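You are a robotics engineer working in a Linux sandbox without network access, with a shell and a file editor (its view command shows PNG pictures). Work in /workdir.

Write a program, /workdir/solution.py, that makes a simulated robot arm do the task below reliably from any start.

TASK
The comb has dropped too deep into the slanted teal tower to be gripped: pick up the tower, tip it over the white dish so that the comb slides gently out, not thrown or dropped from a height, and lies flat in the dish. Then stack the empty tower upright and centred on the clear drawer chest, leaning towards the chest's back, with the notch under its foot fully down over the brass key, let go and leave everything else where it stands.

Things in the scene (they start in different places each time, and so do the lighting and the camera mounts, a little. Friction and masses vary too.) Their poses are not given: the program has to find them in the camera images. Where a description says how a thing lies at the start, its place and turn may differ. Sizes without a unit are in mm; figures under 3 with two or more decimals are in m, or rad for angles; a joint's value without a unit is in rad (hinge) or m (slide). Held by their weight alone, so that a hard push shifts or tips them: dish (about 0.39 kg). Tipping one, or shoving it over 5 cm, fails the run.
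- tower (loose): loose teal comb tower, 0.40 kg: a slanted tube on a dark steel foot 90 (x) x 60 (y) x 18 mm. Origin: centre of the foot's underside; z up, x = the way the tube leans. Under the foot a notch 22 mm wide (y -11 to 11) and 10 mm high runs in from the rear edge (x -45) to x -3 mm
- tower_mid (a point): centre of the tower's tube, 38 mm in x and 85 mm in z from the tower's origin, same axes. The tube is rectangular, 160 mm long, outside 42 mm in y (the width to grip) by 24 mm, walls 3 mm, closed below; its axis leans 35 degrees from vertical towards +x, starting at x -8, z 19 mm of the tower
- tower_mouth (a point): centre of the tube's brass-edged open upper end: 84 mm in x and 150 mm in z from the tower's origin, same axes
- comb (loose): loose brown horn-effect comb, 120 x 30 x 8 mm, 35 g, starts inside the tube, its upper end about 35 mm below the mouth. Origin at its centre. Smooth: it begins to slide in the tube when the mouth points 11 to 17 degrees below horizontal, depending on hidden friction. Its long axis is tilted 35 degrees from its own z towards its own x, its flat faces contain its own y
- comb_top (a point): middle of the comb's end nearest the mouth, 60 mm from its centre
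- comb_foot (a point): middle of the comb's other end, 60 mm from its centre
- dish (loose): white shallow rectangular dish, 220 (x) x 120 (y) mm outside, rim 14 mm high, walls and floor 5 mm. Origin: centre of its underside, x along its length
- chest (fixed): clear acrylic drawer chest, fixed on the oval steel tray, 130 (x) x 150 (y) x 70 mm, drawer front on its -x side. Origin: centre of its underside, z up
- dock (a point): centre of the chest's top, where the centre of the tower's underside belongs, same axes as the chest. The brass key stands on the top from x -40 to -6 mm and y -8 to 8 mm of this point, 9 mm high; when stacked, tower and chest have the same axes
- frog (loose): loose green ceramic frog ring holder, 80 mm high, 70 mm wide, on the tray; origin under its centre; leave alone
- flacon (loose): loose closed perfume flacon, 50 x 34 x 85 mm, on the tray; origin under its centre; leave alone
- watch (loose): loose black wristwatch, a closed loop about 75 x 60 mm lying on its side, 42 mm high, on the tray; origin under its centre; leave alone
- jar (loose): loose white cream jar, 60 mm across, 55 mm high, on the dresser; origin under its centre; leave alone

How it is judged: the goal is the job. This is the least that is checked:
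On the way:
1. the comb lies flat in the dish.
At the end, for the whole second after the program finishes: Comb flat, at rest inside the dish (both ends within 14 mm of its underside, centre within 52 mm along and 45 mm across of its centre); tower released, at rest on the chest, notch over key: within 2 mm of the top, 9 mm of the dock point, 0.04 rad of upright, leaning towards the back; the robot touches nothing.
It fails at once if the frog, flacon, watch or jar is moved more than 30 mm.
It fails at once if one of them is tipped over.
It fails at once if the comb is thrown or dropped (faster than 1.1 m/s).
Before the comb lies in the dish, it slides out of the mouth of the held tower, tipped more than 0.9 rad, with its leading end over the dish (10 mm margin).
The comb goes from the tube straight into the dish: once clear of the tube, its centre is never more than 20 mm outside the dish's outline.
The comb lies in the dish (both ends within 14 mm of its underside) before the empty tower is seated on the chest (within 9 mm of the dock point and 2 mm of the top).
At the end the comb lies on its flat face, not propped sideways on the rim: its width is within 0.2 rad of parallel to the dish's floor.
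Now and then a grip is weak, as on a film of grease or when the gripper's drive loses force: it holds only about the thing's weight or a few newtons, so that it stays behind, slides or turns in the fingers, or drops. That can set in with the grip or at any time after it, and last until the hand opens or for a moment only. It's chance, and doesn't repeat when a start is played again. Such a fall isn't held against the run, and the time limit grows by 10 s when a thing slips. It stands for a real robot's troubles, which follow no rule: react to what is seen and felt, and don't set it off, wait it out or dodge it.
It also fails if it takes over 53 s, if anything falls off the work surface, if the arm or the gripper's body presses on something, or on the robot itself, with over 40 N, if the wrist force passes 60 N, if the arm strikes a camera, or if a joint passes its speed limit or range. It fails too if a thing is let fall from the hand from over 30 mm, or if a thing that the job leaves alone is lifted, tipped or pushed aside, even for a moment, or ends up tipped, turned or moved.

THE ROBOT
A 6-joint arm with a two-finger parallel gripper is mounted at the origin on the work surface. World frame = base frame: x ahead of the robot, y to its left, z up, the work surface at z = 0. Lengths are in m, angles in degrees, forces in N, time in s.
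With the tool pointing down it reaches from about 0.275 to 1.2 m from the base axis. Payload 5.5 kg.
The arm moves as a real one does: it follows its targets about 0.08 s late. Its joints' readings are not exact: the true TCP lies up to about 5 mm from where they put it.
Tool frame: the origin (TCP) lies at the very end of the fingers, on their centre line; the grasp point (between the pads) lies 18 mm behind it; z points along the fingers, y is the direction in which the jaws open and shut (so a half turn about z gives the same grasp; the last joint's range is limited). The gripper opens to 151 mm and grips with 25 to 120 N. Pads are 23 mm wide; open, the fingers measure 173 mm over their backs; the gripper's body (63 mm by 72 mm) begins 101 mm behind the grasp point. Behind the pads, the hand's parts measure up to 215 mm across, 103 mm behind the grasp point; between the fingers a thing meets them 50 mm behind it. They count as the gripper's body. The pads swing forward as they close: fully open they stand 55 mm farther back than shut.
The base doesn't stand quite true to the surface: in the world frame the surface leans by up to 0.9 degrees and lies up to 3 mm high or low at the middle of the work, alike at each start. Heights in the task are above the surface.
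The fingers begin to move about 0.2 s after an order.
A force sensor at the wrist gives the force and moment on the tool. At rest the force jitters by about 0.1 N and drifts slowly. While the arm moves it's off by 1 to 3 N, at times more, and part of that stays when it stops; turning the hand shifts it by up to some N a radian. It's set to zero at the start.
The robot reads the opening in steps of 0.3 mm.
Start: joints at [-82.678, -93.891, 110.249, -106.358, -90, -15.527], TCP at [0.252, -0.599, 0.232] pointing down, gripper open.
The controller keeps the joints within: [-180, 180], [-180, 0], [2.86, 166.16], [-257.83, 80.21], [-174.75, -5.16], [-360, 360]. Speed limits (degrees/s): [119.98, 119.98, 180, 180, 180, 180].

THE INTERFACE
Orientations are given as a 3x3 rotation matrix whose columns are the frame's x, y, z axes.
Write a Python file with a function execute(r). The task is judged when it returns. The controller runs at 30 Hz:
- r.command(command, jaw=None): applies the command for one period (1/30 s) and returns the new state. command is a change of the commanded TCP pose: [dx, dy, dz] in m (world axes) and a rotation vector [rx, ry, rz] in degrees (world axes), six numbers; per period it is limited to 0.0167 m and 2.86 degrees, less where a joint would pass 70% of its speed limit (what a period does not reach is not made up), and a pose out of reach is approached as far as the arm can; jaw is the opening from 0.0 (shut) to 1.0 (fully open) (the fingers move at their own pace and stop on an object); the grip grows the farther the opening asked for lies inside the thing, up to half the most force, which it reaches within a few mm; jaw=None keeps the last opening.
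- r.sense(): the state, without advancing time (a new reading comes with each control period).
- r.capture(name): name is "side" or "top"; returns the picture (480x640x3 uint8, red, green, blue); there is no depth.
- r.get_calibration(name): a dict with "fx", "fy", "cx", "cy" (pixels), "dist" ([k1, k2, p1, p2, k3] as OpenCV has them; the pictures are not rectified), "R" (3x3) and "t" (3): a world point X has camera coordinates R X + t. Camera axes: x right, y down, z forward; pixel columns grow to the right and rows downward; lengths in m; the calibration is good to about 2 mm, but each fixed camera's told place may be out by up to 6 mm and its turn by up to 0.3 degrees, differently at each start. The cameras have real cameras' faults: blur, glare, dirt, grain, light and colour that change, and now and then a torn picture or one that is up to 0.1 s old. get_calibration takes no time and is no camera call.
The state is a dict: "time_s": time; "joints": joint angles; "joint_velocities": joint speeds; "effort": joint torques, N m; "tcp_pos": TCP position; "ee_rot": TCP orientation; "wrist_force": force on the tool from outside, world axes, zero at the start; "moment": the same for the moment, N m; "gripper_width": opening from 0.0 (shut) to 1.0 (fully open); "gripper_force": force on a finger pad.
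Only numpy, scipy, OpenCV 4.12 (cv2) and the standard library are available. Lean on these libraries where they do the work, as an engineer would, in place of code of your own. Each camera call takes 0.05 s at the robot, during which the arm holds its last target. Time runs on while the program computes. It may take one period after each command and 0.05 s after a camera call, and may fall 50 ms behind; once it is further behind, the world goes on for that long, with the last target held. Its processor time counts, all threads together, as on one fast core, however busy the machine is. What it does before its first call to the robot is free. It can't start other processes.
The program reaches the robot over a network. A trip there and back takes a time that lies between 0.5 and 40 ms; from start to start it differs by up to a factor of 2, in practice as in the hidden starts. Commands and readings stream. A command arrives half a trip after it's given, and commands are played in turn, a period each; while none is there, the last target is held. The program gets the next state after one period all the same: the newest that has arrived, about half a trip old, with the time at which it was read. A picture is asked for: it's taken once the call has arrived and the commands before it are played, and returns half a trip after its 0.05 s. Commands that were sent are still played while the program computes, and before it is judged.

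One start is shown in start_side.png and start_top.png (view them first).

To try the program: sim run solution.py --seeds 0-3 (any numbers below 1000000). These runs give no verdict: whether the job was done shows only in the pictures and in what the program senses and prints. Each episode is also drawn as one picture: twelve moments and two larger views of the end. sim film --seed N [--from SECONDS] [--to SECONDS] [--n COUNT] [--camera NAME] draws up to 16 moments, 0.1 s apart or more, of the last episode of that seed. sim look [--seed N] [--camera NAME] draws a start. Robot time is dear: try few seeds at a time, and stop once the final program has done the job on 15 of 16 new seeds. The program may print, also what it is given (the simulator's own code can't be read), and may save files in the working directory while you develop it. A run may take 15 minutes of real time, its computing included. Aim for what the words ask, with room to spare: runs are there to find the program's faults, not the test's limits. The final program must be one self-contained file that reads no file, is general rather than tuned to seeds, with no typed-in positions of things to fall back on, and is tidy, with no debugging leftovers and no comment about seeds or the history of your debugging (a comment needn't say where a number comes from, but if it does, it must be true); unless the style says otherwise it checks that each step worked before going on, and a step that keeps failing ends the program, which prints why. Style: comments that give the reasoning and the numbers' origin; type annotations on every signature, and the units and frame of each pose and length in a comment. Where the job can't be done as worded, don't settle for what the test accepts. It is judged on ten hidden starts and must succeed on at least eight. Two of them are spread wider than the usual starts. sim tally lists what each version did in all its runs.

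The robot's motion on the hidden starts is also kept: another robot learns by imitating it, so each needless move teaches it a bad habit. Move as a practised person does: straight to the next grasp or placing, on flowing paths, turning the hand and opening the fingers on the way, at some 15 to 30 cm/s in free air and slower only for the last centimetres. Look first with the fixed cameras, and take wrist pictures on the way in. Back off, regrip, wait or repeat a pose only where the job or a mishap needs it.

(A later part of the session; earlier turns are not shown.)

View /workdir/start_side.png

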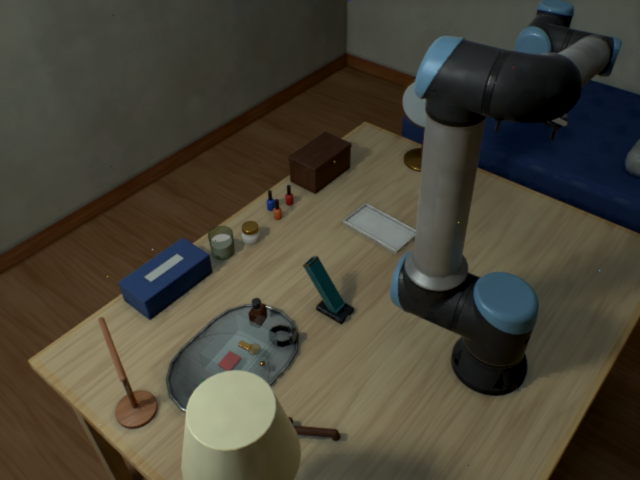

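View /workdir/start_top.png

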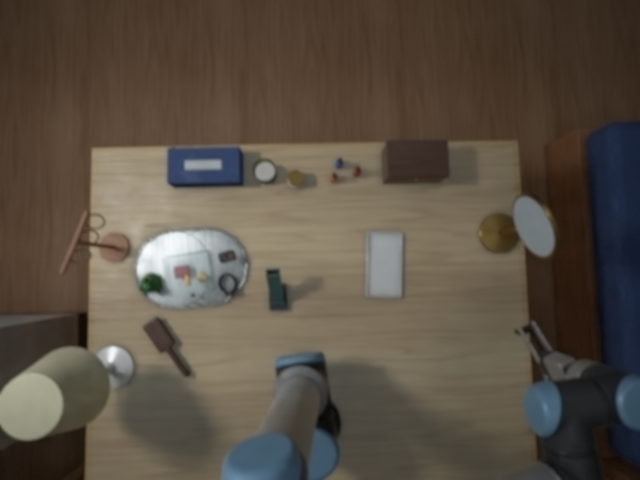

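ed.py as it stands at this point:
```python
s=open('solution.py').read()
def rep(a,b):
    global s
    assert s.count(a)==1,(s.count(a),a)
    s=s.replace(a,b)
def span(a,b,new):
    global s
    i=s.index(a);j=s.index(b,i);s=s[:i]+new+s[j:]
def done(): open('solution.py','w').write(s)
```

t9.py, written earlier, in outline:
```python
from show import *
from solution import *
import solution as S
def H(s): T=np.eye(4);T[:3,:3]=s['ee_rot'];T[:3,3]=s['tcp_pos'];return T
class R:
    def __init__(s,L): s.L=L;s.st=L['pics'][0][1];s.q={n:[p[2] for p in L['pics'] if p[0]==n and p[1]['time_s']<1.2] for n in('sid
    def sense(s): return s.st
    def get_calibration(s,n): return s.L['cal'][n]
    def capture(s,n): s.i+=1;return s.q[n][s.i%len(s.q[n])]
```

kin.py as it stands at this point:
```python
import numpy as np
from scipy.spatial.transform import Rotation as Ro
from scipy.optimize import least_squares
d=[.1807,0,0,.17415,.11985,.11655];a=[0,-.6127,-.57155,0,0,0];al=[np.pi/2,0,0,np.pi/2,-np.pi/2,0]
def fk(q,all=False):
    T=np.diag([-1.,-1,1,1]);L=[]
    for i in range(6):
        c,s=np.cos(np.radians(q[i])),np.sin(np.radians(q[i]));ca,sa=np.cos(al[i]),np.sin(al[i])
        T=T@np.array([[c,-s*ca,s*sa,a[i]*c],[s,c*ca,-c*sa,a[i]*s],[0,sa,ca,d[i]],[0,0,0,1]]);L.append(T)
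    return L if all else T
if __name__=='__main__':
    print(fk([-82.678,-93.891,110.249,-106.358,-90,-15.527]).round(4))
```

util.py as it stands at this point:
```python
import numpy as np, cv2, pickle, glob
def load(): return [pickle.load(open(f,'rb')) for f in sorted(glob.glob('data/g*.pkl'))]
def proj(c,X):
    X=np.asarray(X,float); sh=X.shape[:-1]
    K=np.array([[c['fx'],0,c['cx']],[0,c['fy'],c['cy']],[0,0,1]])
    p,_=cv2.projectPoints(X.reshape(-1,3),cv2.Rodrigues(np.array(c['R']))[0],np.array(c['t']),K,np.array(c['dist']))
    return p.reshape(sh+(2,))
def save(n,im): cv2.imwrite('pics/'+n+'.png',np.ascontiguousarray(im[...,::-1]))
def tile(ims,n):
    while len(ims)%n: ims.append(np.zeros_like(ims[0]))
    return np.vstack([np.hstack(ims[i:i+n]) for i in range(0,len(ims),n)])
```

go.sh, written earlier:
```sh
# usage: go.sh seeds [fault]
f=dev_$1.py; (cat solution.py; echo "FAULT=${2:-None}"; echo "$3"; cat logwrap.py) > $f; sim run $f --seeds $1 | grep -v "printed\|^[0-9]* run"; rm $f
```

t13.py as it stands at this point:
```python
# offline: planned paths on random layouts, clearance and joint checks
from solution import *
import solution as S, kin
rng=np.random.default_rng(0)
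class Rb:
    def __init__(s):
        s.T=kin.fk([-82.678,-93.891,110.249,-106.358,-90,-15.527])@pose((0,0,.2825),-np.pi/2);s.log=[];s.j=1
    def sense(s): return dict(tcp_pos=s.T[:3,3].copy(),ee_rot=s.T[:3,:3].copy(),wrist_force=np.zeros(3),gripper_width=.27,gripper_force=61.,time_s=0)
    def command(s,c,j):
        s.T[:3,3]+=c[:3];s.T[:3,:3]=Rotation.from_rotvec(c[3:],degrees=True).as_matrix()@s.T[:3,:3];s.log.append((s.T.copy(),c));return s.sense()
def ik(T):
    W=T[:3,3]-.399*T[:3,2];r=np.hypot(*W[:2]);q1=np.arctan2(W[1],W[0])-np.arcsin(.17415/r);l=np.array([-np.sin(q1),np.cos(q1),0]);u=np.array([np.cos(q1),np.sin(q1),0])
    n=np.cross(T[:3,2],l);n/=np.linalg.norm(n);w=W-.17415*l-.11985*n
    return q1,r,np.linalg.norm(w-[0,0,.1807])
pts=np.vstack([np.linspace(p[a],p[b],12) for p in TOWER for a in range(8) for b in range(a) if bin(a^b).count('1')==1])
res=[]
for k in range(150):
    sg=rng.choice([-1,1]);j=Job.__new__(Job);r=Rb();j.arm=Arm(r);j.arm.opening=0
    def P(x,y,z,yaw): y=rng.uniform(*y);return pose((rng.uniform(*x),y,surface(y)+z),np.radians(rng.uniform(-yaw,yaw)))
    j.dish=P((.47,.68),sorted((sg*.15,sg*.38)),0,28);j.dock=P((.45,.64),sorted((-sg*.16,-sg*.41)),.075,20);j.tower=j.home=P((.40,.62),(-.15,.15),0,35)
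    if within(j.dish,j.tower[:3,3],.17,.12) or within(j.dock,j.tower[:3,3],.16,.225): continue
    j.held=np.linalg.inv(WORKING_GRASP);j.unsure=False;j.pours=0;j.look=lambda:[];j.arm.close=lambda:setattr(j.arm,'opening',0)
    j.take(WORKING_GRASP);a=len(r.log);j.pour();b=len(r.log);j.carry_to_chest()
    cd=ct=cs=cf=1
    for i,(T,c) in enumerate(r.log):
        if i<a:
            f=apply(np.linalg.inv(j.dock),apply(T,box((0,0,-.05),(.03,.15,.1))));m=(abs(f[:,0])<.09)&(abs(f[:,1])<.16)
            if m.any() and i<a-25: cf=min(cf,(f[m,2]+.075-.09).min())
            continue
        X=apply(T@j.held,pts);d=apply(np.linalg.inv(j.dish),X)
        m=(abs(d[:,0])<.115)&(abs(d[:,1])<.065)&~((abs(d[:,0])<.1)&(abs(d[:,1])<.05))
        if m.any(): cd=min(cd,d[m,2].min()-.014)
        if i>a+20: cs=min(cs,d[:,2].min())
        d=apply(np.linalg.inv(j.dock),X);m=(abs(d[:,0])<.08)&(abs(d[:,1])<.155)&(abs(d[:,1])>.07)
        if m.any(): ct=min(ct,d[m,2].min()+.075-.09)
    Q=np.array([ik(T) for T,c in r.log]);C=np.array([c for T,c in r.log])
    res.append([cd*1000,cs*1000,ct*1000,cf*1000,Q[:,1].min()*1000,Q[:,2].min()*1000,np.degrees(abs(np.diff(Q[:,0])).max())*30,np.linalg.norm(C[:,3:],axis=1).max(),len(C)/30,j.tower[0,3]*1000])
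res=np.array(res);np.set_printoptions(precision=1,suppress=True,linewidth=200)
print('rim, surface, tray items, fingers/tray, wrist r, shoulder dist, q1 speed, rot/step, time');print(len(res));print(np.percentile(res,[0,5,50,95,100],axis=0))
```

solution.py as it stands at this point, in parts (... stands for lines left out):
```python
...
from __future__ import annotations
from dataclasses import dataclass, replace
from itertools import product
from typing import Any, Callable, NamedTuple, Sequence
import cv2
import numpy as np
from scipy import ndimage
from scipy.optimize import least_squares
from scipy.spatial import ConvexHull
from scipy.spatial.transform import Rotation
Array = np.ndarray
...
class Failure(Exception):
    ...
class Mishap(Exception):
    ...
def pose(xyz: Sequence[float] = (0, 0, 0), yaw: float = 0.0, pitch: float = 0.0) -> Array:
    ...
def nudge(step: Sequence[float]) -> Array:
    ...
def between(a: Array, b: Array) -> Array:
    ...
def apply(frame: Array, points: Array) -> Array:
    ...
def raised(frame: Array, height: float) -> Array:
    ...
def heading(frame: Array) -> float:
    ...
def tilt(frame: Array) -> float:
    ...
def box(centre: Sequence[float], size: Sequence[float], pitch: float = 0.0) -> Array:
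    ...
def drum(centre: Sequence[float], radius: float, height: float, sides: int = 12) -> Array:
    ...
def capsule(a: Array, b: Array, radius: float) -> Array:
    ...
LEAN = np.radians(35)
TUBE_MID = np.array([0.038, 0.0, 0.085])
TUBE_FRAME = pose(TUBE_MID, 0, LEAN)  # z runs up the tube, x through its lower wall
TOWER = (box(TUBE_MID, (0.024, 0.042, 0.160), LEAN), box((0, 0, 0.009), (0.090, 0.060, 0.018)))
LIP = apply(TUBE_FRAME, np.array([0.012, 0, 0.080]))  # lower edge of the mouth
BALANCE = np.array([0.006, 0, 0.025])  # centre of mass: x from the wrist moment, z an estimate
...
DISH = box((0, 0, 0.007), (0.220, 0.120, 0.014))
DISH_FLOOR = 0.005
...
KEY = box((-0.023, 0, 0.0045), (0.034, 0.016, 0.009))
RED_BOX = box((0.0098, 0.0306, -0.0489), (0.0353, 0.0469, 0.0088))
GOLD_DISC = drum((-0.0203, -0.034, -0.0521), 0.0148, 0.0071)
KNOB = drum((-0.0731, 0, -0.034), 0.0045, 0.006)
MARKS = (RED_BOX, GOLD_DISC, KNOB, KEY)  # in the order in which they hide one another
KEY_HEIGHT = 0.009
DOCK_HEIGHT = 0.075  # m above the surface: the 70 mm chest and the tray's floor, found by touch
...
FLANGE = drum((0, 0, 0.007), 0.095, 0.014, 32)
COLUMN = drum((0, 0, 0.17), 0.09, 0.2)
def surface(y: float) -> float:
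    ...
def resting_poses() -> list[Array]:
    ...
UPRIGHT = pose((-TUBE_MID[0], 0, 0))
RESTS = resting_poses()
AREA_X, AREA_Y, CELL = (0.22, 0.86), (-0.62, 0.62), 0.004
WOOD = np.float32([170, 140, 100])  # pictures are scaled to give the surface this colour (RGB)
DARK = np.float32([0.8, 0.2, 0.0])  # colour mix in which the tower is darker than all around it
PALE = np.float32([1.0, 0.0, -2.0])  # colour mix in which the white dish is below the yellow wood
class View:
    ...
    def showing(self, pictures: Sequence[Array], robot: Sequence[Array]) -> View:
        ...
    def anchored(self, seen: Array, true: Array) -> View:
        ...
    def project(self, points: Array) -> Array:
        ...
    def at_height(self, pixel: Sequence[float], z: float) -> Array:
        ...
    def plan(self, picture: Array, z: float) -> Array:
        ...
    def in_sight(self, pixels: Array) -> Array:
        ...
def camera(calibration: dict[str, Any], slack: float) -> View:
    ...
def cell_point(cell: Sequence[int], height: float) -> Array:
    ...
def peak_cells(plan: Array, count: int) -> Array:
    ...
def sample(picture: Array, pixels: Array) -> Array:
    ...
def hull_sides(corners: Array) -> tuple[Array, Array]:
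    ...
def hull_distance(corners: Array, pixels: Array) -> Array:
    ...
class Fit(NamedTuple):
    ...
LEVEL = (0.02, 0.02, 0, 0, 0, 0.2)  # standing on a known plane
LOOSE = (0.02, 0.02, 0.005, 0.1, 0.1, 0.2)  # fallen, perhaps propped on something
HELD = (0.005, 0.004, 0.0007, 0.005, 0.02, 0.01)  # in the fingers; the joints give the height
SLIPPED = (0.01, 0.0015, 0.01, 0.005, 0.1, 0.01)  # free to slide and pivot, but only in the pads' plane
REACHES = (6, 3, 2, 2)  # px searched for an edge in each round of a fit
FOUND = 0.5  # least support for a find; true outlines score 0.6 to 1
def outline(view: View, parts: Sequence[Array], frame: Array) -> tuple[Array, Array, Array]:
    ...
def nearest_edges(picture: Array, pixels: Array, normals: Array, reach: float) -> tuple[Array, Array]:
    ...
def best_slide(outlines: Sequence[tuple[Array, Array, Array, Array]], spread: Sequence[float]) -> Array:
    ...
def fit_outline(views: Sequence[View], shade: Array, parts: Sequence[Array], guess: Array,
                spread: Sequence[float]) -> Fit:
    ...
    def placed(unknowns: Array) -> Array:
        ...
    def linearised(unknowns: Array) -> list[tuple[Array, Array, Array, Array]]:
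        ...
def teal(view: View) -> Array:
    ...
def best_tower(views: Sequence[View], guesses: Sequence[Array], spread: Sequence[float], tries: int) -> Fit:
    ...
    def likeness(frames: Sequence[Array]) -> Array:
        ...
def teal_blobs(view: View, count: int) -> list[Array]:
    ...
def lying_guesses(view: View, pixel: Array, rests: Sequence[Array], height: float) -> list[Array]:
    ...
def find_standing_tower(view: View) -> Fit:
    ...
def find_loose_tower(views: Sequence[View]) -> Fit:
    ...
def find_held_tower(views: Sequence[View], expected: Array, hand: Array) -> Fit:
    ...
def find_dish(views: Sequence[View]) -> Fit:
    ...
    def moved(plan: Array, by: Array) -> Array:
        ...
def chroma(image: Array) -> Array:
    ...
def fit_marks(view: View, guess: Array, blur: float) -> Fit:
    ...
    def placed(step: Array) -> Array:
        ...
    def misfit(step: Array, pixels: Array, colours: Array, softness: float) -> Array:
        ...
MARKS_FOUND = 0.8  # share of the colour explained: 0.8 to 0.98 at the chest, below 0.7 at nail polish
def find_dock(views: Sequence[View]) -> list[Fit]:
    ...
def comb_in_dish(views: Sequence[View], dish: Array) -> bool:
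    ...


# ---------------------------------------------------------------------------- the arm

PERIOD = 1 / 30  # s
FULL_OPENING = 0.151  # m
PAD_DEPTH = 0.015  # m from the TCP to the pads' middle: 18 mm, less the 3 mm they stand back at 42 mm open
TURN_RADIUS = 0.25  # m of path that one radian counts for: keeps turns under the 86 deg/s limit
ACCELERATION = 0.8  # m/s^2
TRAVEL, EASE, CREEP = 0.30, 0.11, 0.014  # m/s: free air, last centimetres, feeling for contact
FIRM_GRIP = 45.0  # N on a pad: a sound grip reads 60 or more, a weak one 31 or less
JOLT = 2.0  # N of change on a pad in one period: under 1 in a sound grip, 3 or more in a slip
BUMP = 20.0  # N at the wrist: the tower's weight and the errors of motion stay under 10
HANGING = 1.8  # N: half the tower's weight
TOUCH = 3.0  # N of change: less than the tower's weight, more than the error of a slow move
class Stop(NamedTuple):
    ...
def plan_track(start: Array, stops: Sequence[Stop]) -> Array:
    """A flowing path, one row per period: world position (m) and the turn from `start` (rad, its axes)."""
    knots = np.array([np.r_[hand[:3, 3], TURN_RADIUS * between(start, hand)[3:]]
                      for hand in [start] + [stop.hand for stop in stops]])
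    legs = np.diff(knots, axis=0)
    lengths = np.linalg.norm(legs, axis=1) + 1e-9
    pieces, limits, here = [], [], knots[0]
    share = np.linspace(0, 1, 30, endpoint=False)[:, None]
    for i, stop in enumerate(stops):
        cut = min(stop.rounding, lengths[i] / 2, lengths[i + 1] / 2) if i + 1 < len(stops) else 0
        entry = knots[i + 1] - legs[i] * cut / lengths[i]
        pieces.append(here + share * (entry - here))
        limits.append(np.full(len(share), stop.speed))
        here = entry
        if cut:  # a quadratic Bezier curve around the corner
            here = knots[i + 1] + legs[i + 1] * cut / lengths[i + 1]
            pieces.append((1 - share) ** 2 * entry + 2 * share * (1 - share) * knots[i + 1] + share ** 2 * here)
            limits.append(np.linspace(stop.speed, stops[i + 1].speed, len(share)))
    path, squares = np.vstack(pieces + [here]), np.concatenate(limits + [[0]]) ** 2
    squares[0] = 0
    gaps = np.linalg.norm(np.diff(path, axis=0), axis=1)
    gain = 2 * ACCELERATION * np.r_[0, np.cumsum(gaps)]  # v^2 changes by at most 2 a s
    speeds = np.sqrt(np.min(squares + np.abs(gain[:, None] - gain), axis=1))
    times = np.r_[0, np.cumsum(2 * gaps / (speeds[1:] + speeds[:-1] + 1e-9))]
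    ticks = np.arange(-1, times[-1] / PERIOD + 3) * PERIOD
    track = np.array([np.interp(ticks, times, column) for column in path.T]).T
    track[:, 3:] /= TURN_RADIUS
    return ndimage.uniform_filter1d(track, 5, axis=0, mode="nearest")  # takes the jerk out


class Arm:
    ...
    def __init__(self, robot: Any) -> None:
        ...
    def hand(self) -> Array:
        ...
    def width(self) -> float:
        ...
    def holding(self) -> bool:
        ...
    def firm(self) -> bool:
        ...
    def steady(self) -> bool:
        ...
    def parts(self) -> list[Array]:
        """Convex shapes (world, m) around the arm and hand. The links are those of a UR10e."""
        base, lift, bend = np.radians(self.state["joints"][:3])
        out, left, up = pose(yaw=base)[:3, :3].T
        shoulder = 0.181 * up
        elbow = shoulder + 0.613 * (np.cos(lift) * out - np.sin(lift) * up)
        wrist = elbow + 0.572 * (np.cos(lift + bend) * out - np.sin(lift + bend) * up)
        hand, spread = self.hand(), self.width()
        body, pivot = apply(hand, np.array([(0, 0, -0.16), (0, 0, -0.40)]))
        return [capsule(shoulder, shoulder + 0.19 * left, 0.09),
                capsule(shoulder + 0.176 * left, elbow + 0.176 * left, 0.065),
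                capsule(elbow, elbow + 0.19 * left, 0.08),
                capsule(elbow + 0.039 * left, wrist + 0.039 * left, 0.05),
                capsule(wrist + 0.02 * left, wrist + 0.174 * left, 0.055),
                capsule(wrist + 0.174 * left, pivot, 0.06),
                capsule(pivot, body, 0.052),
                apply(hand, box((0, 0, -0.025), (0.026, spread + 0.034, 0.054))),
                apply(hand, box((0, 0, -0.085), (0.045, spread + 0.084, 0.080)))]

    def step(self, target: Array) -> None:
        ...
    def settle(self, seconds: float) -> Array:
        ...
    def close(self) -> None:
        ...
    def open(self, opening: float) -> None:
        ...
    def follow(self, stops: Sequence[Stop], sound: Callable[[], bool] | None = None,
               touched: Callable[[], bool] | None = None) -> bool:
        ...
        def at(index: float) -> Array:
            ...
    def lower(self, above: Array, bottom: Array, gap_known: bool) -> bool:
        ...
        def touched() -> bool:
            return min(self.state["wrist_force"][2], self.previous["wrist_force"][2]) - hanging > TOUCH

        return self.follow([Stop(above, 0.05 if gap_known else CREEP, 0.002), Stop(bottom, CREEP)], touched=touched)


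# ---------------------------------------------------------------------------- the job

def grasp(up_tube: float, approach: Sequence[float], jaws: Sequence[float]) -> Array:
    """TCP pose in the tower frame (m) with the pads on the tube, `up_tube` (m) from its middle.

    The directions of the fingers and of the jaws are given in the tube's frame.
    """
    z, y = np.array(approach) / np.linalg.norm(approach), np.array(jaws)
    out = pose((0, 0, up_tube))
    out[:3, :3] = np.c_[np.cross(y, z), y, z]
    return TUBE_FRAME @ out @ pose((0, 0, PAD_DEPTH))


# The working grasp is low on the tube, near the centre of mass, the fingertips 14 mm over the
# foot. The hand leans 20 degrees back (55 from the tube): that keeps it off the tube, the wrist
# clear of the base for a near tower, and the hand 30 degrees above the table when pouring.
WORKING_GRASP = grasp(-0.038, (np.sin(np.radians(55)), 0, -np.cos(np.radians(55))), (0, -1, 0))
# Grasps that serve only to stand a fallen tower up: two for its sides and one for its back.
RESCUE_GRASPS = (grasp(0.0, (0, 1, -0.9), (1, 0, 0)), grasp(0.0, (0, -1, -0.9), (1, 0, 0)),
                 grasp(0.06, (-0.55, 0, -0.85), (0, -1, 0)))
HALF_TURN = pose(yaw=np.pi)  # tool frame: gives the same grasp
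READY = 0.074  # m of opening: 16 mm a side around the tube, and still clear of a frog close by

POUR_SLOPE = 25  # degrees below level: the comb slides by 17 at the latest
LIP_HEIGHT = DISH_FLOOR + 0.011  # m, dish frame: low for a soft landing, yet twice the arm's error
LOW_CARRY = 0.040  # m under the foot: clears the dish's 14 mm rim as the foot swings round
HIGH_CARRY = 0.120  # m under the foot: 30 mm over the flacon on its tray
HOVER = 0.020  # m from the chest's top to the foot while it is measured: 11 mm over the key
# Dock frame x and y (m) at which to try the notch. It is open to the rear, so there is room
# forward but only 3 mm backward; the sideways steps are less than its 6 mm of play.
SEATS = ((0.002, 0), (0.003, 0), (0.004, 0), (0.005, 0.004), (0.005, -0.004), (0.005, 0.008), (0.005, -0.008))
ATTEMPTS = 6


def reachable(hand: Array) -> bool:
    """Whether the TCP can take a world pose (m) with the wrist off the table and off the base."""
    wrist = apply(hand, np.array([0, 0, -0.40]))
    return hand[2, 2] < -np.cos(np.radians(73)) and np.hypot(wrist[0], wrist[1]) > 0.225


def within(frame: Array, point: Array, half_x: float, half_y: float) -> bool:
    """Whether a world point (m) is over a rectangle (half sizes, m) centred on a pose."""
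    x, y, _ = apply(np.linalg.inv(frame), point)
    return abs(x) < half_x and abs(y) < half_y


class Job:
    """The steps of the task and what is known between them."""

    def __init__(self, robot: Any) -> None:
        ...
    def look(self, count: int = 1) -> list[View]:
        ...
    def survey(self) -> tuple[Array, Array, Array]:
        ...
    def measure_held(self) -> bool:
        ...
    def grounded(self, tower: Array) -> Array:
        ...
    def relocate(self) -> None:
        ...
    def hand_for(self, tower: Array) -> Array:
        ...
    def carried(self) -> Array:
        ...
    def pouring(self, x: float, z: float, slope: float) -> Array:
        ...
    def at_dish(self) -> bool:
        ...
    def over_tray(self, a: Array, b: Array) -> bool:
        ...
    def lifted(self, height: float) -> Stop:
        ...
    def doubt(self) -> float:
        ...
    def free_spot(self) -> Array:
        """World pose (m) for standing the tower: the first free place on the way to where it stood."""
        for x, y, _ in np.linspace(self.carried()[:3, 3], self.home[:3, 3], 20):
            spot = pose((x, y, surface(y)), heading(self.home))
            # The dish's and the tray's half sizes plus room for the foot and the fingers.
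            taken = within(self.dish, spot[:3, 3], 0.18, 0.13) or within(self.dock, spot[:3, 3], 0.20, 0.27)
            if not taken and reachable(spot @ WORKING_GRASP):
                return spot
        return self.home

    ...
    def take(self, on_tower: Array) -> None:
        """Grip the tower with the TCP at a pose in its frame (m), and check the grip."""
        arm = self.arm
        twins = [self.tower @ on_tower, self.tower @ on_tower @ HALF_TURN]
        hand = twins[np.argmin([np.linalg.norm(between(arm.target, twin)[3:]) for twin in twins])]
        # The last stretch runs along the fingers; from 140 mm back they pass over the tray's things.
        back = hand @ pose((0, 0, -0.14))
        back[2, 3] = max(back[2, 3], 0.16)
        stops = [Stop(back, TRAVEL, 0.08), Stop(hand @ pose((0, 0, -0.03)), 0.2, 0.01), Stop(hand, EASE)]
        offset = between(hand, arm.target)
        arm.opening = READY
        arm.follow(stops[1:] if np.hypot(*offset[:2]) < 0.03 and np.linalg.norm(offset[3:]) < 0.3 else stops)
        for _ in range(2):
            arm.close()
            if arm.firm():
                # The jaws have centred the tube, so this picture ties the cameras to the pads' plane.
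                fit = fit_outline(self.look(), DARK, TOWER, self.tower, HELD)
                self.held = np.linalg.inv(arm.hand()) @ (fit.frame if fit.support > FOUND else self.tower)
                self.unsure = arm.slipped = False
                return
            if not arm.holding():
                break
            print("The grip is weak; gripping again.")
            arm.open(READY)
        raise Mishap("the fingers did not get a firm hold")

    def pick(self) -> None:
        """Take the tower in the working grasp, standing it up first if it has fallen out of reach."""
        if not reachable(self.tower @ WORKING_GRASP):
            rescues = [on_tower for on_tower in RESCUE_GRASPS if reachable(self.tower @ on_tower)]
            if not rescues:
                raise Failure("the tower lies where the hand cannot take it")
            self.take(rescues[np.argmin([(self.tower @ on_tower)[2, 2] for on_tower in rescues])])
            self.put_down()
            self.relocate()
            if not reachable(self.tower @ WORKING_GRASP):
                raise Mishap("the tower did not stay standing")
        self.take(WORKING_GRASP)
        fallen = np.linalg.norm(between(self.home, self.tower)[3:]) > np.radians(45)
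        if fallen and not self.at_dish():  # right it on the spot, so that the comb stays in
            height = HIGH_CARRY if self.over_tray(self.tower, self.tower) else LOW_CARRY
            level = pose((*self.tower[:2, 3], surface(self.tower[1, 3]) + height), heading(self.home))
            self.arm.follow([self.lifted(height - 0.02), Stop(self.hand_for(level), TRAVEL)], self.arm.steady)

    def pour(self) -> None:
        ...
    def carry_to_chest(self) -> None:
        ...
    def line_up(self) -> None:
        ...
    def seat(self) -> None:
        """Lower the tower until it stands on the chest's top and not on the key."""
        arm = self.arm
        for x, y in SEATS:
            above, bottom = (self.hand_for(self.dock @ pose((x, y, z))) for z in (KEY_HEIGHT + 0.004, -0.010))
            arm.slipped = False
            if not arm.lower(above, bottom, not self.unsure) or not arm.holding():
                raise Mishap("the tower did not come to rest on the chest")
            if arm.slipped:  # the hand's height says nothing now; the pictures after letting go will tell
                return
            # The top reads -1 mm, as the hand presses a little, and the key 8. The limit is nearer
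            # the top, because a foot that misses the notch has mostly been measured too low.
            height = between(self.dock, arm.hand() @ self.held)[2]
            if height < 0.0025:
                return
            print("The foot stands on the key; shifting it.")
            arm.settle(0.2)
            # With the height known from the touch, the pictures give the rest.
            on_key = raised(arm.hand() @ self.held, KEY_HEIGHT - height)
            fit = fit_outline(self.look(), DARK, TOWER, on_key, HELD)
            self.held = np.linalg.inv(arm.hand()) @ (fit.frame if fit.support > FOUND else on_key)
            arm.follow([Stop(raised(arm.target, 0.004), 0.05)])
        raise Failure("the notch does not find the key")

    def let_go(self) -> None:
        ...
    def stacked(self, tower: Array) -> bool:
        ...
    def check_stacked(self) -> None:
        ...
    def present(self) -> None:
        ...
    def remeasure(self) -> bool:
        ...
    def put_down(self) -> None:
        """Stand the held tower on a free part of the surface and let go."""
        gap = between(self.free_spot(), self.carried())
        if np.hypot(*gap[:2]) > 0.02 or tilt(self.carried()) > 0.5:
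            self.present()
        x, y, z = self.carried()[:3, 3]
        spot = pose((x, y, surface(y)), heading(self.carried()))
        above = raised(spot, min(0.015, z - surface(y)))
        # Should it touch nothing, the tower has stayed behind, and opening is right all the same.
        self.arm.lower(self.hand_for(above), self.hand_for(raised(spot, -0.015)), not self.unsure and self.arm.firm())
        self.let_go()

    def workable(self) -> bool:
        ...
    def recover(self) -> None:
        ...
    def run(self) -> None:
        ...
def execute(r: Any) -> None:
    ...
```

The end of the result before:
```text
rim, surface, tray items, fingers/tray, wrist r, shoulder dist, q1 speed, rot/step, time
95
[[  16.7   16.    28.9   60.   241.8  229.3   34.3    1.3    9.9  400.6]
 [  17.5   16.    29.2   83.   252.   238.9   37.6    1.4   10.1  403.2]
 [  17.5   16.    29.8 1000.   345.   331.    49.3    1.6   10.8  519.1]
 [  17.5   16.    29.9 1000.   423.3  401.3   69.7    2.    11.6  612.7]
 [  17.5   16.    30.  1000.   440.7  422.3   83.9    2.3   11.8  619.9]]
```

```bash
cd /workdir; python3 - <<'E'
from ed import *
rep('''    squares[0] = 0
    gaps = np.linalg.norm(np.diff(path, axis=0), axis=1)
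''','''    gaps = np.linalg.norm(np.diff(path, axis=0), axis=1)
    # Close to the base, a small move of the wrist swings the big joints fast. The controller
    # drops whatever passes 1.47 rad/s, so the wrist's speed is held to 1.15 rad/s of its lever.
    wrists = path[:, :3] + Rotation.from_rotvec(path[:, 3:] / TURN_RADIUS).apply(WRIST) @ start[:3, :3].T
    levers = np.sqrt(np.maximum(np.sum(wrists[1:, :2] ** 2, axis=1) - ARM_OFFSET ** 2, 0.01))
    allowed = 1.15 * levers * (gaps + 1e-9) / (np.linalg.norm(np.diff(wrists, axis=0), axis=1) + 1e-9)
    squares = np.r_[0, np.minimum(squares[1:], allowed ** 2)]
''')
rep("TURN_RADIUS = 0.25","WRIST = np.array([0, 0, -0.40])  # tool frame, m: where the last two joints' axes meet\nARM_OFFSET = 0.174  # m by which the wrist passes beside the base axis\nTURN_RADIUS = 0.25")
rep("wrist = apply(hand, np.array([0, 0, -0.40]))","wrist = apply(hand, WRIST)")
rep("np.array([(0, 0, -0.16), (0, 0, -0.40)])","np.array([(0, 0, -0.16), WRIST])")
s2=1
rep("capsule(wrist + 0.02 * left, wrist + 0.174 * left, 0.055)","capsule(wrist + 0.02 * left, wrist + ARM_OFFSET * left, 0.055)")
rep("capsule(wrist + 0.174 * left, pivot","capsule(wrist + ARM_OFFSET * left, pivot")
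done()
E
python3 t13.py | tail -5
(sh go.sh 17 "('pour',1.2,0.5,46)" > o1 & sh go.sh 20 "('carry_to_chest',1.4,0.35,46)" > o2 & sh go.sh 18 "('pour',2.6,0.35,46)" > o3 & sh go.sh 21 "('pour',0.9,2.5,41.7)" > o4 & wait); cat o1 o2 o3 o4
```

```text
[[  16.7   16.    28.9   60.   241.8  229.3   34.3    1.3   10.   400.6]
 [  17.5   16.    29.2   83.   252.   238.9   37.2    1.4   10.1  403.2]
 [  17.5   16.    29.8 1000.   345.   331.    48.8    1.6   10.8  519.1]
 [  17.5   16.    29.9 1000.   423.3  401.3   63.3    2.    11.6  612.7]
 [  17.5   16.    30.  1000.   440.7  422.3   65.1    2.3   11.8  619.9]]
seed 17: ran (26.51 s, 1.31 s of it while the program computed)
  peaks (forces smoothed over 0.04 s; joint_speed as a share of its limit): {'wrist_N': 10.46, 'joint_speed': 0.51}
      0.7 survey [array([ 526.7, -107. ,   12.6]), array([ 562.5, -245.2,    4.3]), array([474.5, 217.9, -10.7])]
      6.0 INJECT ('pour', 1.2, 0.5, 46)
    Mishap at 6.5 s: the grip gave way.
     11.8 relocate (array([ 376.4, -257.8,   -4.6,    0.4,   -0. ,    4.5]), False)
     22.2 measure_held (True, array([ 0.7,  3.7, -0. ,  0.1, -1. , -0.5]))
     23.6 seat [ 2.3  0.1 -1.3  0.  -0.  -0. ]
     25.1 stacked (True, array([ 0.7,  1.4,  0.1,  0.5,  0.4, -0.8]))
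    Done: the comb lies in the dish and the tower is seated on the chest.
    data/r1799218875.04.pkl
seed 17 drawn, picture: /workdir/pics/film_37_17.png
seed 20: stopped at 19.47 s: the arm or the gripper's body pressed on something with over 40 N (arm upper on lamp_c3) (19.47 s, 1.14 s of it while the program computed)
  peaks (forces smoothed over 0.04 s; joint_speed as a share of its limit): {'wrist_N': 28.36, 'joint_speed': 0.53}
      0.7 survey [array([455.6,   1.6,   1.5]), array([533.6, 233. ,  19.5]), array([ 579.6, -332. ,   -3.8])]
      9.4 INJECT ('carry_to_chest', 1.4, 0.35, 46)
    Mishap at 9.8 s: the grip gave way.
     12.1 relocate (array([351. , -22.6,  -3.1,  -4.1,  -9.4, -21.8]), True)
     12.1 stacked (False, array([-248.5,  293.6,  -73.2,   -3.8,   -9.5,  -18. ]))
     17.2 put_down 
     17.9 relocate (array([343.8, -17. ,  -3.4,  -0.2,  -0.6, -25.4]), True)
seed 20 drawn, picture: /workdir/pics/film_35_20.png
seed 18: ran (22.57 s, 0.98 s of it while the program computed)
  peaks (forces smoothed over 0.04 s; joint_speed as a share of its limit): {'wrist_N': 12.9, 'joint_speed': 0.38}
      0.7 survey [array([543.5,  43. , -13.5]), array([511. , 339.2,   3.2]), array([ 548.3, -365.3,   -2.8])]
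      7.7 INJECT ('pour', 2.6, 0.35, 46)
    Mishap at 8.2 s: the grip gave way.
     10.5 relocate (array([350. , 324.9,  39.5,  -1.7,  69.7,   1.7]), False)
     18.4 measure_held (True, array([-0.5,  1.3, -0.1,  0.1, -0.9, -0.1]))
     19.7 seat [ 2.4 -0.3 -1.  -0.  -0.1  0. ]
     21.2 stacked (True, array([ 1.4,  0.9, -0.2,  0.7,  0.3, -0.3]))
    Done: the comb lies in the dish and the tower is seated on the chest.
    data/r1799218868.23.pkl
seed 18 drawn, picture: /workdir/pics/film_34_18.png
seed 21: ran (29.12 s, 0.97 s of it while the program computed)
  peaks (forces smoothed over 0.04 s; joint_speed as a share of its limit): {'wrist_N': 12.51, 'joint_speed': 0.41}
      0.7 survey [array([492.8,  -8.4,  21.9]), array([ 515.4, -219.4,  -15.7]), array([540.7, 305.5,  -1.2])]
      6.0 INJECT ('pour', 0.9, 2.5, 41.7)
    Mishap at 6.4 s: the grip gave way.
      6.9 measure_held (True, array([ 1.2,  0. , -0.9, -0. ,  0.1, -0. ]))
      8.7 measure_held (True, array([-0.7, -0.9, -0.2,  0. , -0.7, -0. ]))
     15.3 put_down 
     16.1 relocate (array([443.3, -62.9,  -4. ,   0.3,   0. ,  22.2]), False)
     24.9 measure_held (True, array([-0.5,  2.8, -0.1,  0.1, -0.7, -0.3]))
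     26.3 seat [ 2.3  0.  -1.4  0.  -0.  -0. ]
     27.8 stacked (True, array([ 1.4,  0.8, -0.1,  0.6,  0.5,  0. ]))
    Done: the comb lies in the dish and the tower is seated on the chest.
    data/r1799218884.24.pkl
seed 21 drawn, picture: /workdir/pics/film_36_21.png
```

```bash
cd /workdir; cat > t14.py <<'E'
from t9 import *
import kin
d=load()[1];V=[camera(d[n+'_cal'],0) for n in('side','top')]
for i in (0,3,5):
  d=load()[i];V=[camera(d[n+'_cal'],0) for n in('side','top')];ims=[]
g=pickle.load(open(sorted(glob.glob('data/g*'))[3],'rb'))
save('t',np.hstack([g['side'][0],g['top'][0]]))
for f in sorted(glob.glob('data/r*')):
    L=run(f);q=np.radians([s['joints'] for c,j,s in L['states']]);u=np.c_[np.cos(q[:,0]),np.sin(q[:,0])];l=np.c_[-u[:,1],u[:,0]]
    E=np.c_[.613*np.cos(q[:,1:2])*u+.176*l,.181-.613*np.sin(q[:,1])];i=E[:,1].argmax();print(f,E[i]*1000,np.degrees(q[i,:3]),np.degrees(q[:,2].max()).round())
E
python3 t14.py | tail -26; sim film --seed 20 --from 16 --to 19.5 --n 8 --camera top
```

View /workdir/pics/film_35_20.png

View /workdir/pics/t.png

```text
data/r1799217303.55.pkl [-48.3 365.1 701.7] [ -53.9 -121.9  136.5] 145.0
data/r1799217376.02.pkl [-40.2 357.4 707.7] [ -54.3 -120.8  137.3] 146.0
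data/r1799217376.72.pkl [-69.4 367.  697.9] [ -51.2 -122.5  138. ] 147.0
data/r1799217376.85.pkl [-51.9 343.4 715.9] [ -51.  -119.2  135.7] 143.0
data/r1799217377.21.pkl [-52.7 359.8 704.9] [ -52.7 -121.3  135.5] 143.0
data/r1799217412.64.pkl [-84.9 388.1 679.9] [ -51.4 -125.5  137.2] 143.0
data/r1799217412.76.pkl [-93.1 423.  649.1] [ -53.6 -130.2  139.7] 150.0
data/r1799217413.79.pkl [-42.7 343.7 716.5] [ -52.4 -119.1  136.3] 145.0
data/r1799217418.28.pkl [-105.2  483.6  583.2] [ -56.9 -139.   143.7] 156.0
data/r1799218206.56.pkl [-59.  464.9 613.6] [ -60.7 -135.1  142.7] 154.0
data/r1799218212.50.pkl [-77.8 369.8 694.8] [ -50.4 -123.1  138.3] 148.0
data/r1799218219.31.pkl [-103.   432.6  638.2] [ -53.3 -131.8  139.9] 150.0
data/r1799218227.92.pkl [-93.7 457.4 615.4] [ -56.3 -134.9  141.6] 154.0
data/r1799218607.04.pkl [-243.9  431.3  582.6] [ -39.7 -139.1  148.1] 157.0
data/r1799218607.94.pkl [-38.1 467.4 613.2] [ -63.3 -135.2  144.6] 154.0
data/r1799218610.67.pkl [-72.2 381.  687.4] [ -52.3 -124.3  137.5] 146.0
data/r1799218628.25.pkl [-32.1 351.4 712.3] [ -54.9 -119.9  137.7] 147.0
data/r1799218868.23.pkl [-72.2 381.  687.4] [ -52.3 -124.3  137.5] 146.0
data/r1799218875.04.pkl [119.1 382.1 677.5] [ -81.2 -125.9  141.2] 150.0
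data/r1799218884.24.pkl [-96.3 414.9 655.7] [ -52.5 -129.3  145.5] 152.0
picture: /workdir/pics/part_1_20.png
```

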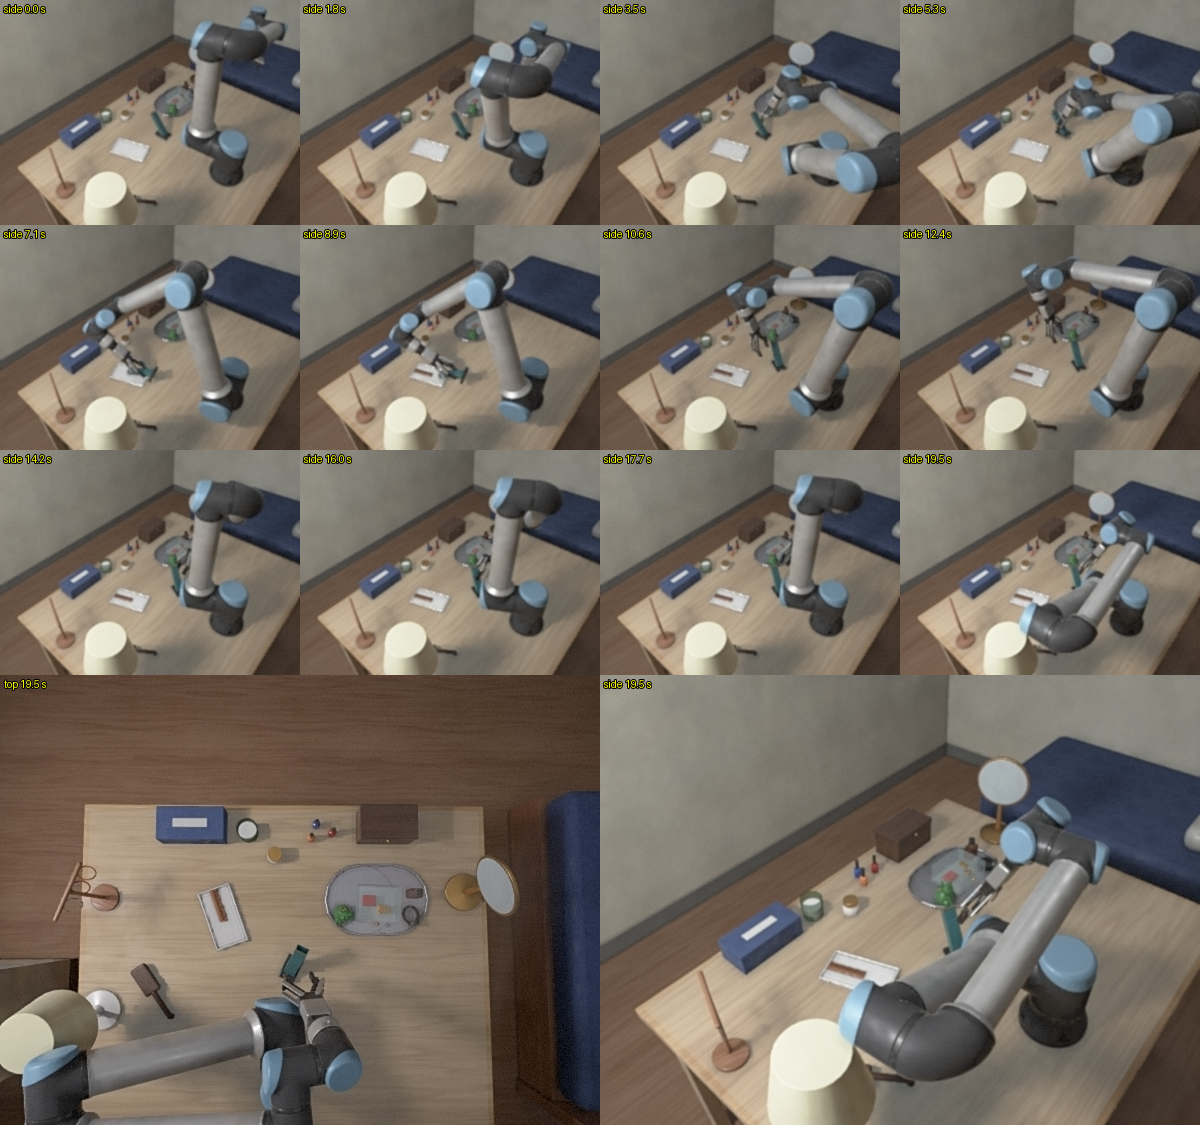

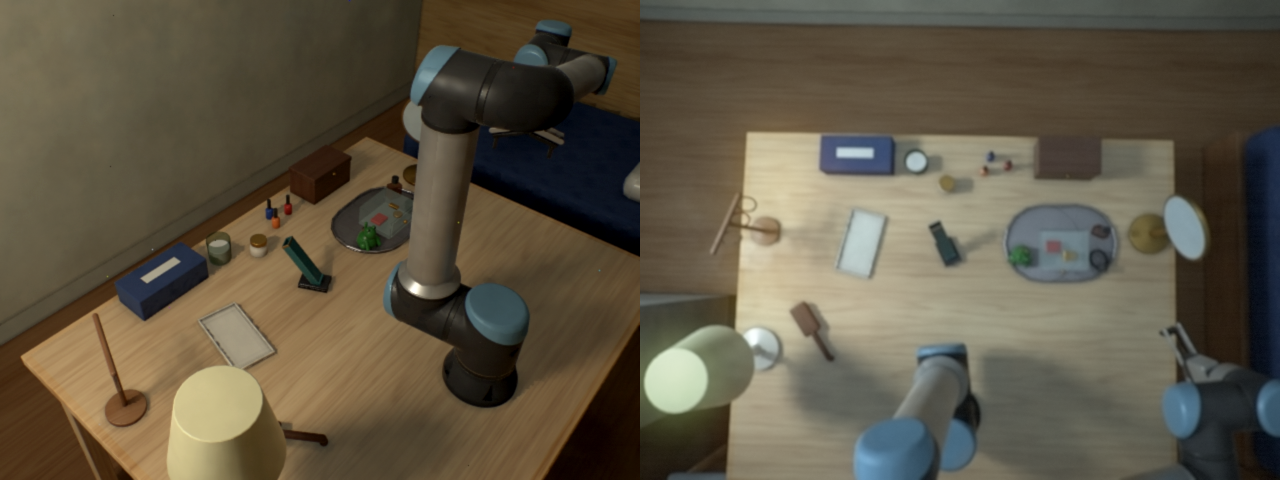

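```bash
cd /workdir; python3 - <<'E'
from ed import *
span("def grasp(","HALF_TURN =",'''def grasp(up_tube: float, degrees: float, through: Sequence[float], jaws: Sequence[float]) -> Array:
    """TCP pose in the tower frame (m) with the pads on the tube, `up_tube` (m) from its middle.

    The fingers point down the tube, turned by `degrees` towards the direction `through`; the
    jaws close along `jaws`. Both directions are in the tube's frame.
    """
    z = np.sin(np.radians(degrees)) * np.array(through) - (0, 0, np.cos(np.radians(degrees)))
    out = pose((0, 0, up_tube))
    out[:3, :3] = np.c_[np.cross(jaws, z), jaws, z]
    return TUBE_FRAME @ out @ pose((0, 0, PAD_DEPTH))


# The working grasp is low on the tube, near the centre of mass, the fingertips 14 mm over the
# foot. At 55 degrees to the tube the hand leans 20 back at the start and is 30 above level when
# pouring. The steeper second grasp keeps the wrist off the base when the tower stands near it.
WORKING_GRASPS = tuple(grasp(-0.038, degrees, (1, 0, 0), (0, -1, 0)) for degrees in (55, 47))
# These serve only to stand a fallen tower up: from either side, off its back, from by the base.
RESCUE_GRASPS = (grasp(0.0, 48, (0, 1, 0), (1, 0, 0)), grasp(0.0, 48, (0, -1, 0), (1, 0, 0)),
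                 grasp(0.055, 30, (-1, 0, 0), (0, -1, 0)), grasp(0.045, 25, (1, 0, 0), (0, -1, 0)))
RUN_IN = pose((0, 0, -0.14))  # tool frame, m: from this far back the fingers come straight in
''')
span("def reachable(","def within(",'''def reachable(hand: Array) -> bool:
    """Whether the TCP can take a world pose (m) with the wrist off the table and off the base."""
    return hand[2, 2] < -np.cos(np.radians(73)) and np.hypot(*apply(hand, WRIST)[:2]) > WRIST_RADIUS


def usable(grasps: Sequence[Array], tower: Array) -> list[Array]:
    """Those grasps (tower frame, m) that the arm can run in on with the tower at a world pose (m)."""
    return [on_tower for on_tower in grasps if reachable(tower @ on_tower) and reachable(tower @ on_tower @ RUN_IN)]


''')
rep("TURN_RADIUS = 0.25","WRIST_RADIUS = 0.25  # m from the base axis: any nearer, and the elbow swings back into the lamp\nTURN_RADIUS = 0.25")
rep('''    gaps = np.linalg.norm(np.diff(path, axis=0), axis=1)
    # Close to the base, a small move of the wrist swings the big joints fast. The controller
    # drops whatever passes 1.47 rad/s, so the wrist's speed is held to 1.15 rad/s of its lever.
    wrists = path[:, :3] + Rotation.from_rotvec(path[:, 3:] / TURN_RADIUS).apply(WRIST) @ start[:3, :3].T
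''','''    # Where the straight way takes the wrist too near the base, it is bowed outwards.
    wrists = path[:, :3] + Rotation.from_rotvec(path[:, 3:] / TURN_RADIUS).apply(WRIST) @ start[:3, :3].T
    radii = np.hypot(wrists[:, 0], wrists[:, 1])
    bow = wrists[:, :2] * (np.maximum(min(WRIST_RADIUS, radii[0], radii[-1]) / radii, 1) - 1)[:, None]
    path[:, :2] += bow
    wrists[:, :2] += bow
    # Near the base, a small move of the wrist swings the big joints fast. The controller drops
    # whatever passes 1.47 rad/s, so the wrist's speed is held to 1.15 rad/s times its lever.
    gaps = np.linalg.norm(np.diff(path, axis=0), axis=1)
''')
rep("reachable(spot @ WORKING_GRASP):","usable(WORKING_GRASPS[:1], spot):")
rep('''        # The last stretch runs along the fingers; from 140 mm back they pass over the tray's things.
        back = hand @ pose((0, 0, -0.14))
        back[2, 3] = max(back[2, 3], 0.16)
''','''        back = hand @ RUN_IN
        back[2, 3] = max(back[2, 3], 0.16)  # m: the fingers pass well over the things on the tray
''')
span("        if not reachable(self.tower @ WORKING_GRASP):\n            rescues","        fallen =",'''        if not usable(WORKING_GRASPS, self.tower):
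            rescues = usable(RESCUE_GRASPS, self.tower)
            if not rescues:
                raise Failure("the tower lies where the hand cannot take it")
            self.take(rescues[np.argmin([(self.tower @ on_tower)[2, 2] for on_tower in rescues])])  # the steepest
            self.put_down()
            self.relocate()
            if not usable(WORKING_GRASPS, self.tower):
                raise Mishap("the tower did not stay standing")
        self.take(usable(WORKING_GRASPS, self.tower)[0])
''')
rep("not self.unsure and self.arm.firm())","not self.unsure)")
done()
s=open('t13.py').read()
s=s.replace("j.held=np.linalg.inv(WORKING_GRASP);","G=usable(WORKING_GRASPS,j.tower)[0];j.held=np.linalg.inv(G);").replace("j.take(WORKING_GRASP)","j.take(G)")
s=s.replace("    return q1,r,np.linalg.norm(w-[0,0,.1807])","""    a,b=w@u,w[2]-.1807;D=np.hypot(a,b);e=np.arctan2(b,a)+np.arccos((.6127**2+D*D-.57155**2)/(2*.6127*D))
    E=np.linspace(0,1,8)[:,None]*.6127*(np.cos(e)*u+[0,0,np.sin(e)])+[0,0,.1807]+.2*l
    dl=np.hypot(np.maximum(np.hypot(E[:,0]-.22,E[:,1]-.64)-.125,0),np.maximum(E[:,2]-.47,0)).min()-.09
    return q1,r,D,dl""").replace("j.tower[0,3]*1000])","Q[:,3].min()*1000,G is WORKING_GRASPS[0]])").replace("P((.40,.62)","P((.38,.62)")
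open('t13.py','w').write(s)
E
python3 t13.py | tail -7; python3 -c "
from t9 import *
d=load()[3];V=[camera(d[n+'_cal'],0) for n in('side','top')]
for z in (.35,.4,.45,.5): print(z,V[0].at_height((218,395),z)*1000,V[1].at_height((37,383),z)*1000,V[0].at_height((262,395),z)*1000)
"
```

```text
rim, surface, tray items, fingers/tray, wrist r, shoulder dist, q1 speed, rot/step, time
99
[[  16.7   16.    28.9   52.1  249.9  226.2   34.4    1.3   10.    38.3    0. ]
 [  17.5   16.    29.2   79.2  254.   238.2   37.8    1.4   10.1   69.1    0. ]
 [  17.5   16.    29.8 1000.   337.5  319.4   48.9    1.6   10.8  157.2    1. ]
 [  17.5   16.    29.9 1000.   420.7  398.2   63.4    2.    11.6  214.8    1. ]
 [  17.5   16.    30.  1000.   440.2  422.3   65.1    2.2   11.8  232.8    1. ]]
0.35 [254.  622.1 350. ] [176.2 700.4 350. ] [193.7 568.7 350. ]
0.4 [224.2 642.2 400. ] [190.5 667.3 400. ] [167.  591.7 400. ]
0.45 [194.3 662.3 450. ] [204.8 634.2 450. ] [140.4 614.6 450. ]
0.5 [164.4 682.4 500. ] [219.1 601.  500. ] [113.7 637.5 500. ]
```

```bash
cd /workdir; python3 -c "
from util import *
log,pics,cs,ct=pickle.load(open(sorted(glob.glob('data/touch*'))[-1],'rb'))
save('t',np.hstack([pics[2][1],pics[2][2]]))"
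```

View /workdir/pics/t.png

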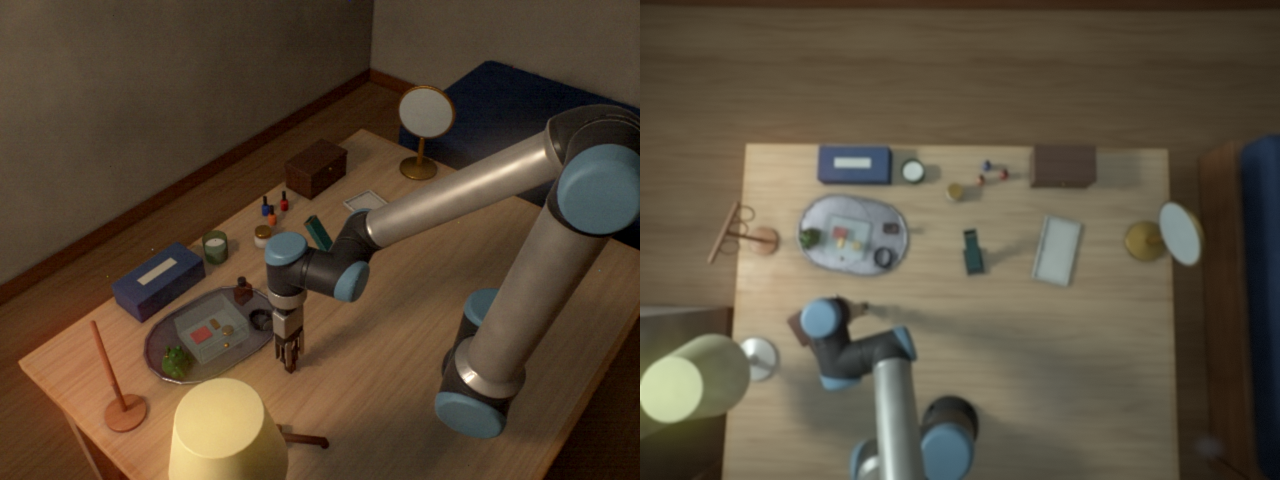

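```bash
cd /workdir; cat > t15.py <<'E'
from t9 import *
log,pics,cs,ct=pickle.load(open(sorted(glob.glob('data/touch*'))[-1],'rb'));V=[camera(cs,0),camera(ct,0)]
def tri(a,b): return least_squares(lambda p:np.r_[V[0].project(p)-a,V[1].project(p)-b],[.6,0,.1]).x
M=tri((427,111),(541,234));print('mirror',M*1000,'box',tri((309,176),(394,186))*1000,tri((347,151),(455,186))*1000)
n=np.array([-.25,.87,.42]);n/=np.linalg.norm(n);a=np.cross(n,[0,0,1]);a/=np.linalg.norm(a);b=np.cross(n,a)
disc=np.array([M+r*(np.cos(t)*a+np.sin(t)*b) for r in(.05,.092) for t in np.arange(0,6.28,.2)])
def segs(T):
    W=T[:3,3]-.399*T[:3,2];r=np.hypot(*W[:2]);q1=np.arctan2(W[1],W[0])-np.arcsin(.17415/r);l=np.array([-np.sin(q1),np.cos(q1),0]);u=np.array([np.cos(q1),np.sin(q1),0])
    n=np.cross(T[:3,2],l);n/=np.linalg.norm(n);w=W-.17415*l-.11985*n
    a,b=w@u,w[2]-.1807;D=np.hypot(a,b);e=np.arctan2(b,a)+np.arccos((.6127**2+D*D-.57155**2)/(2*.6127*D));E=.6127*(np.cos(e)*u+[0,0,np.sin(e)])+[0,0,.1807]
    return [(E+.039*l,w+.039*l,.045),(w-.0*l,w+.174*l,.058),(w+.174*l,W+.03*n,.052),(W-.02*T[:3,2],T[:3,3]-.13*T[:3,2],.048)]
def clear(T):
    m=1;bx=1
    for a,b,r in segs(T):
        P=np.linspace(a,b,25);m=min(m,np.linalg.norm(P[:,None]-disc,axis=2).min()-r)
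        bx=min(bx,np.hypot(np.maximum(.79-P[:,0],0),np.maximum(P[:,2]-.09,0)).min()-r)
    return m*1000,bx*1000
j=Job.__new__(Job)
for G in WORKING_GRASPS:
 j.held=np.linalg.inv(G)
 for y in(-.30,-.35,-.39):
  for x in(.5,.58,.67):
    out=[]
    for yaw in(-28,-20,-10,0,20):
        j.dish=pose((x,y,-.005),np.radians(yaw));c=np.min([clear(j.pouring(*p)) for p in((0,.08,-2),(0,.03,13),(0,.016,25),(-.085,.018,25),(-.085,.1,15))],0);out.append(tuple(c.round().astype(int).tolist()))
    print(x,y,out)
E
python3 t15.py
```

```text
mirror [ 613.  -659.6  233.9] box [ 785.6 -253.2  101.6] [ 786.  -453.    97.9]
0.5 -0.3 [(156, 114), (176, 108), (202, 105), (230, 104), (290, 110)]
0.58 -0.3 [(129, 96), (146, 96), (172, 93), (201, 92), (263, 96)]
0.67 -0.3 [(113, 52), (136, 49), (166, 48), (198, 47), (243, 49)]
0.5 -0.35 [(107, 114), (138, 109), (166, 105), (196, 104), (243, 110)]
0.58 -0.35 [(92, 96), (110, 96), (136, 93), (165, 92), (216, 96)]
0.67 -0.35 [(78, 52), (100, 49), (130, 48), (159, 47), (193, 49)]
0.5 -0.39 [(68, 114), (99, 109), (138, 105), (168, 105), (205, 111)]
0.58 -0.39 [(63, 96), (81, 96), (107, 93), (137, 92), (178, 96)]
0.67 -0.39 [(52, 52), (73, 49), (101, 48), (130, 47), (154, 49)]
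0.5 -0.3 [(117, 61), (135, 55), (161, 51), (194, 50), (264, 55)]
0.58 -0.3 [(85, 46), (105, 46), (137, 46), (172, 46), (245, 48)]
0.67 -0.3 [(84, 23), (113, 21), (148, 19), (172, 18), (222, 21)]
0.5 -0.35 [(78, 61), (98, 55), (126, 51), (158, 50), (232, 55)]
0.58 -0.35 [(48, 46), (68, 46), (98, 46), (133, 47), (206, 48)]
0.67 -0.35 [(50, 23), (77, 21), (110, 19), (133, 18), (183, 21)]
0.5 -0.39 [(49, 62), (68, 55), (98, 51), (130, 50), (204, 56)]
0.58 -0.39 [(19, 46), (38, 46), (68, 46), (103, 47), (176, 48)]
0.67 -0.39 [(27, 23), (53, 21), (79, 19), (103, 18), (153, 21)]
```

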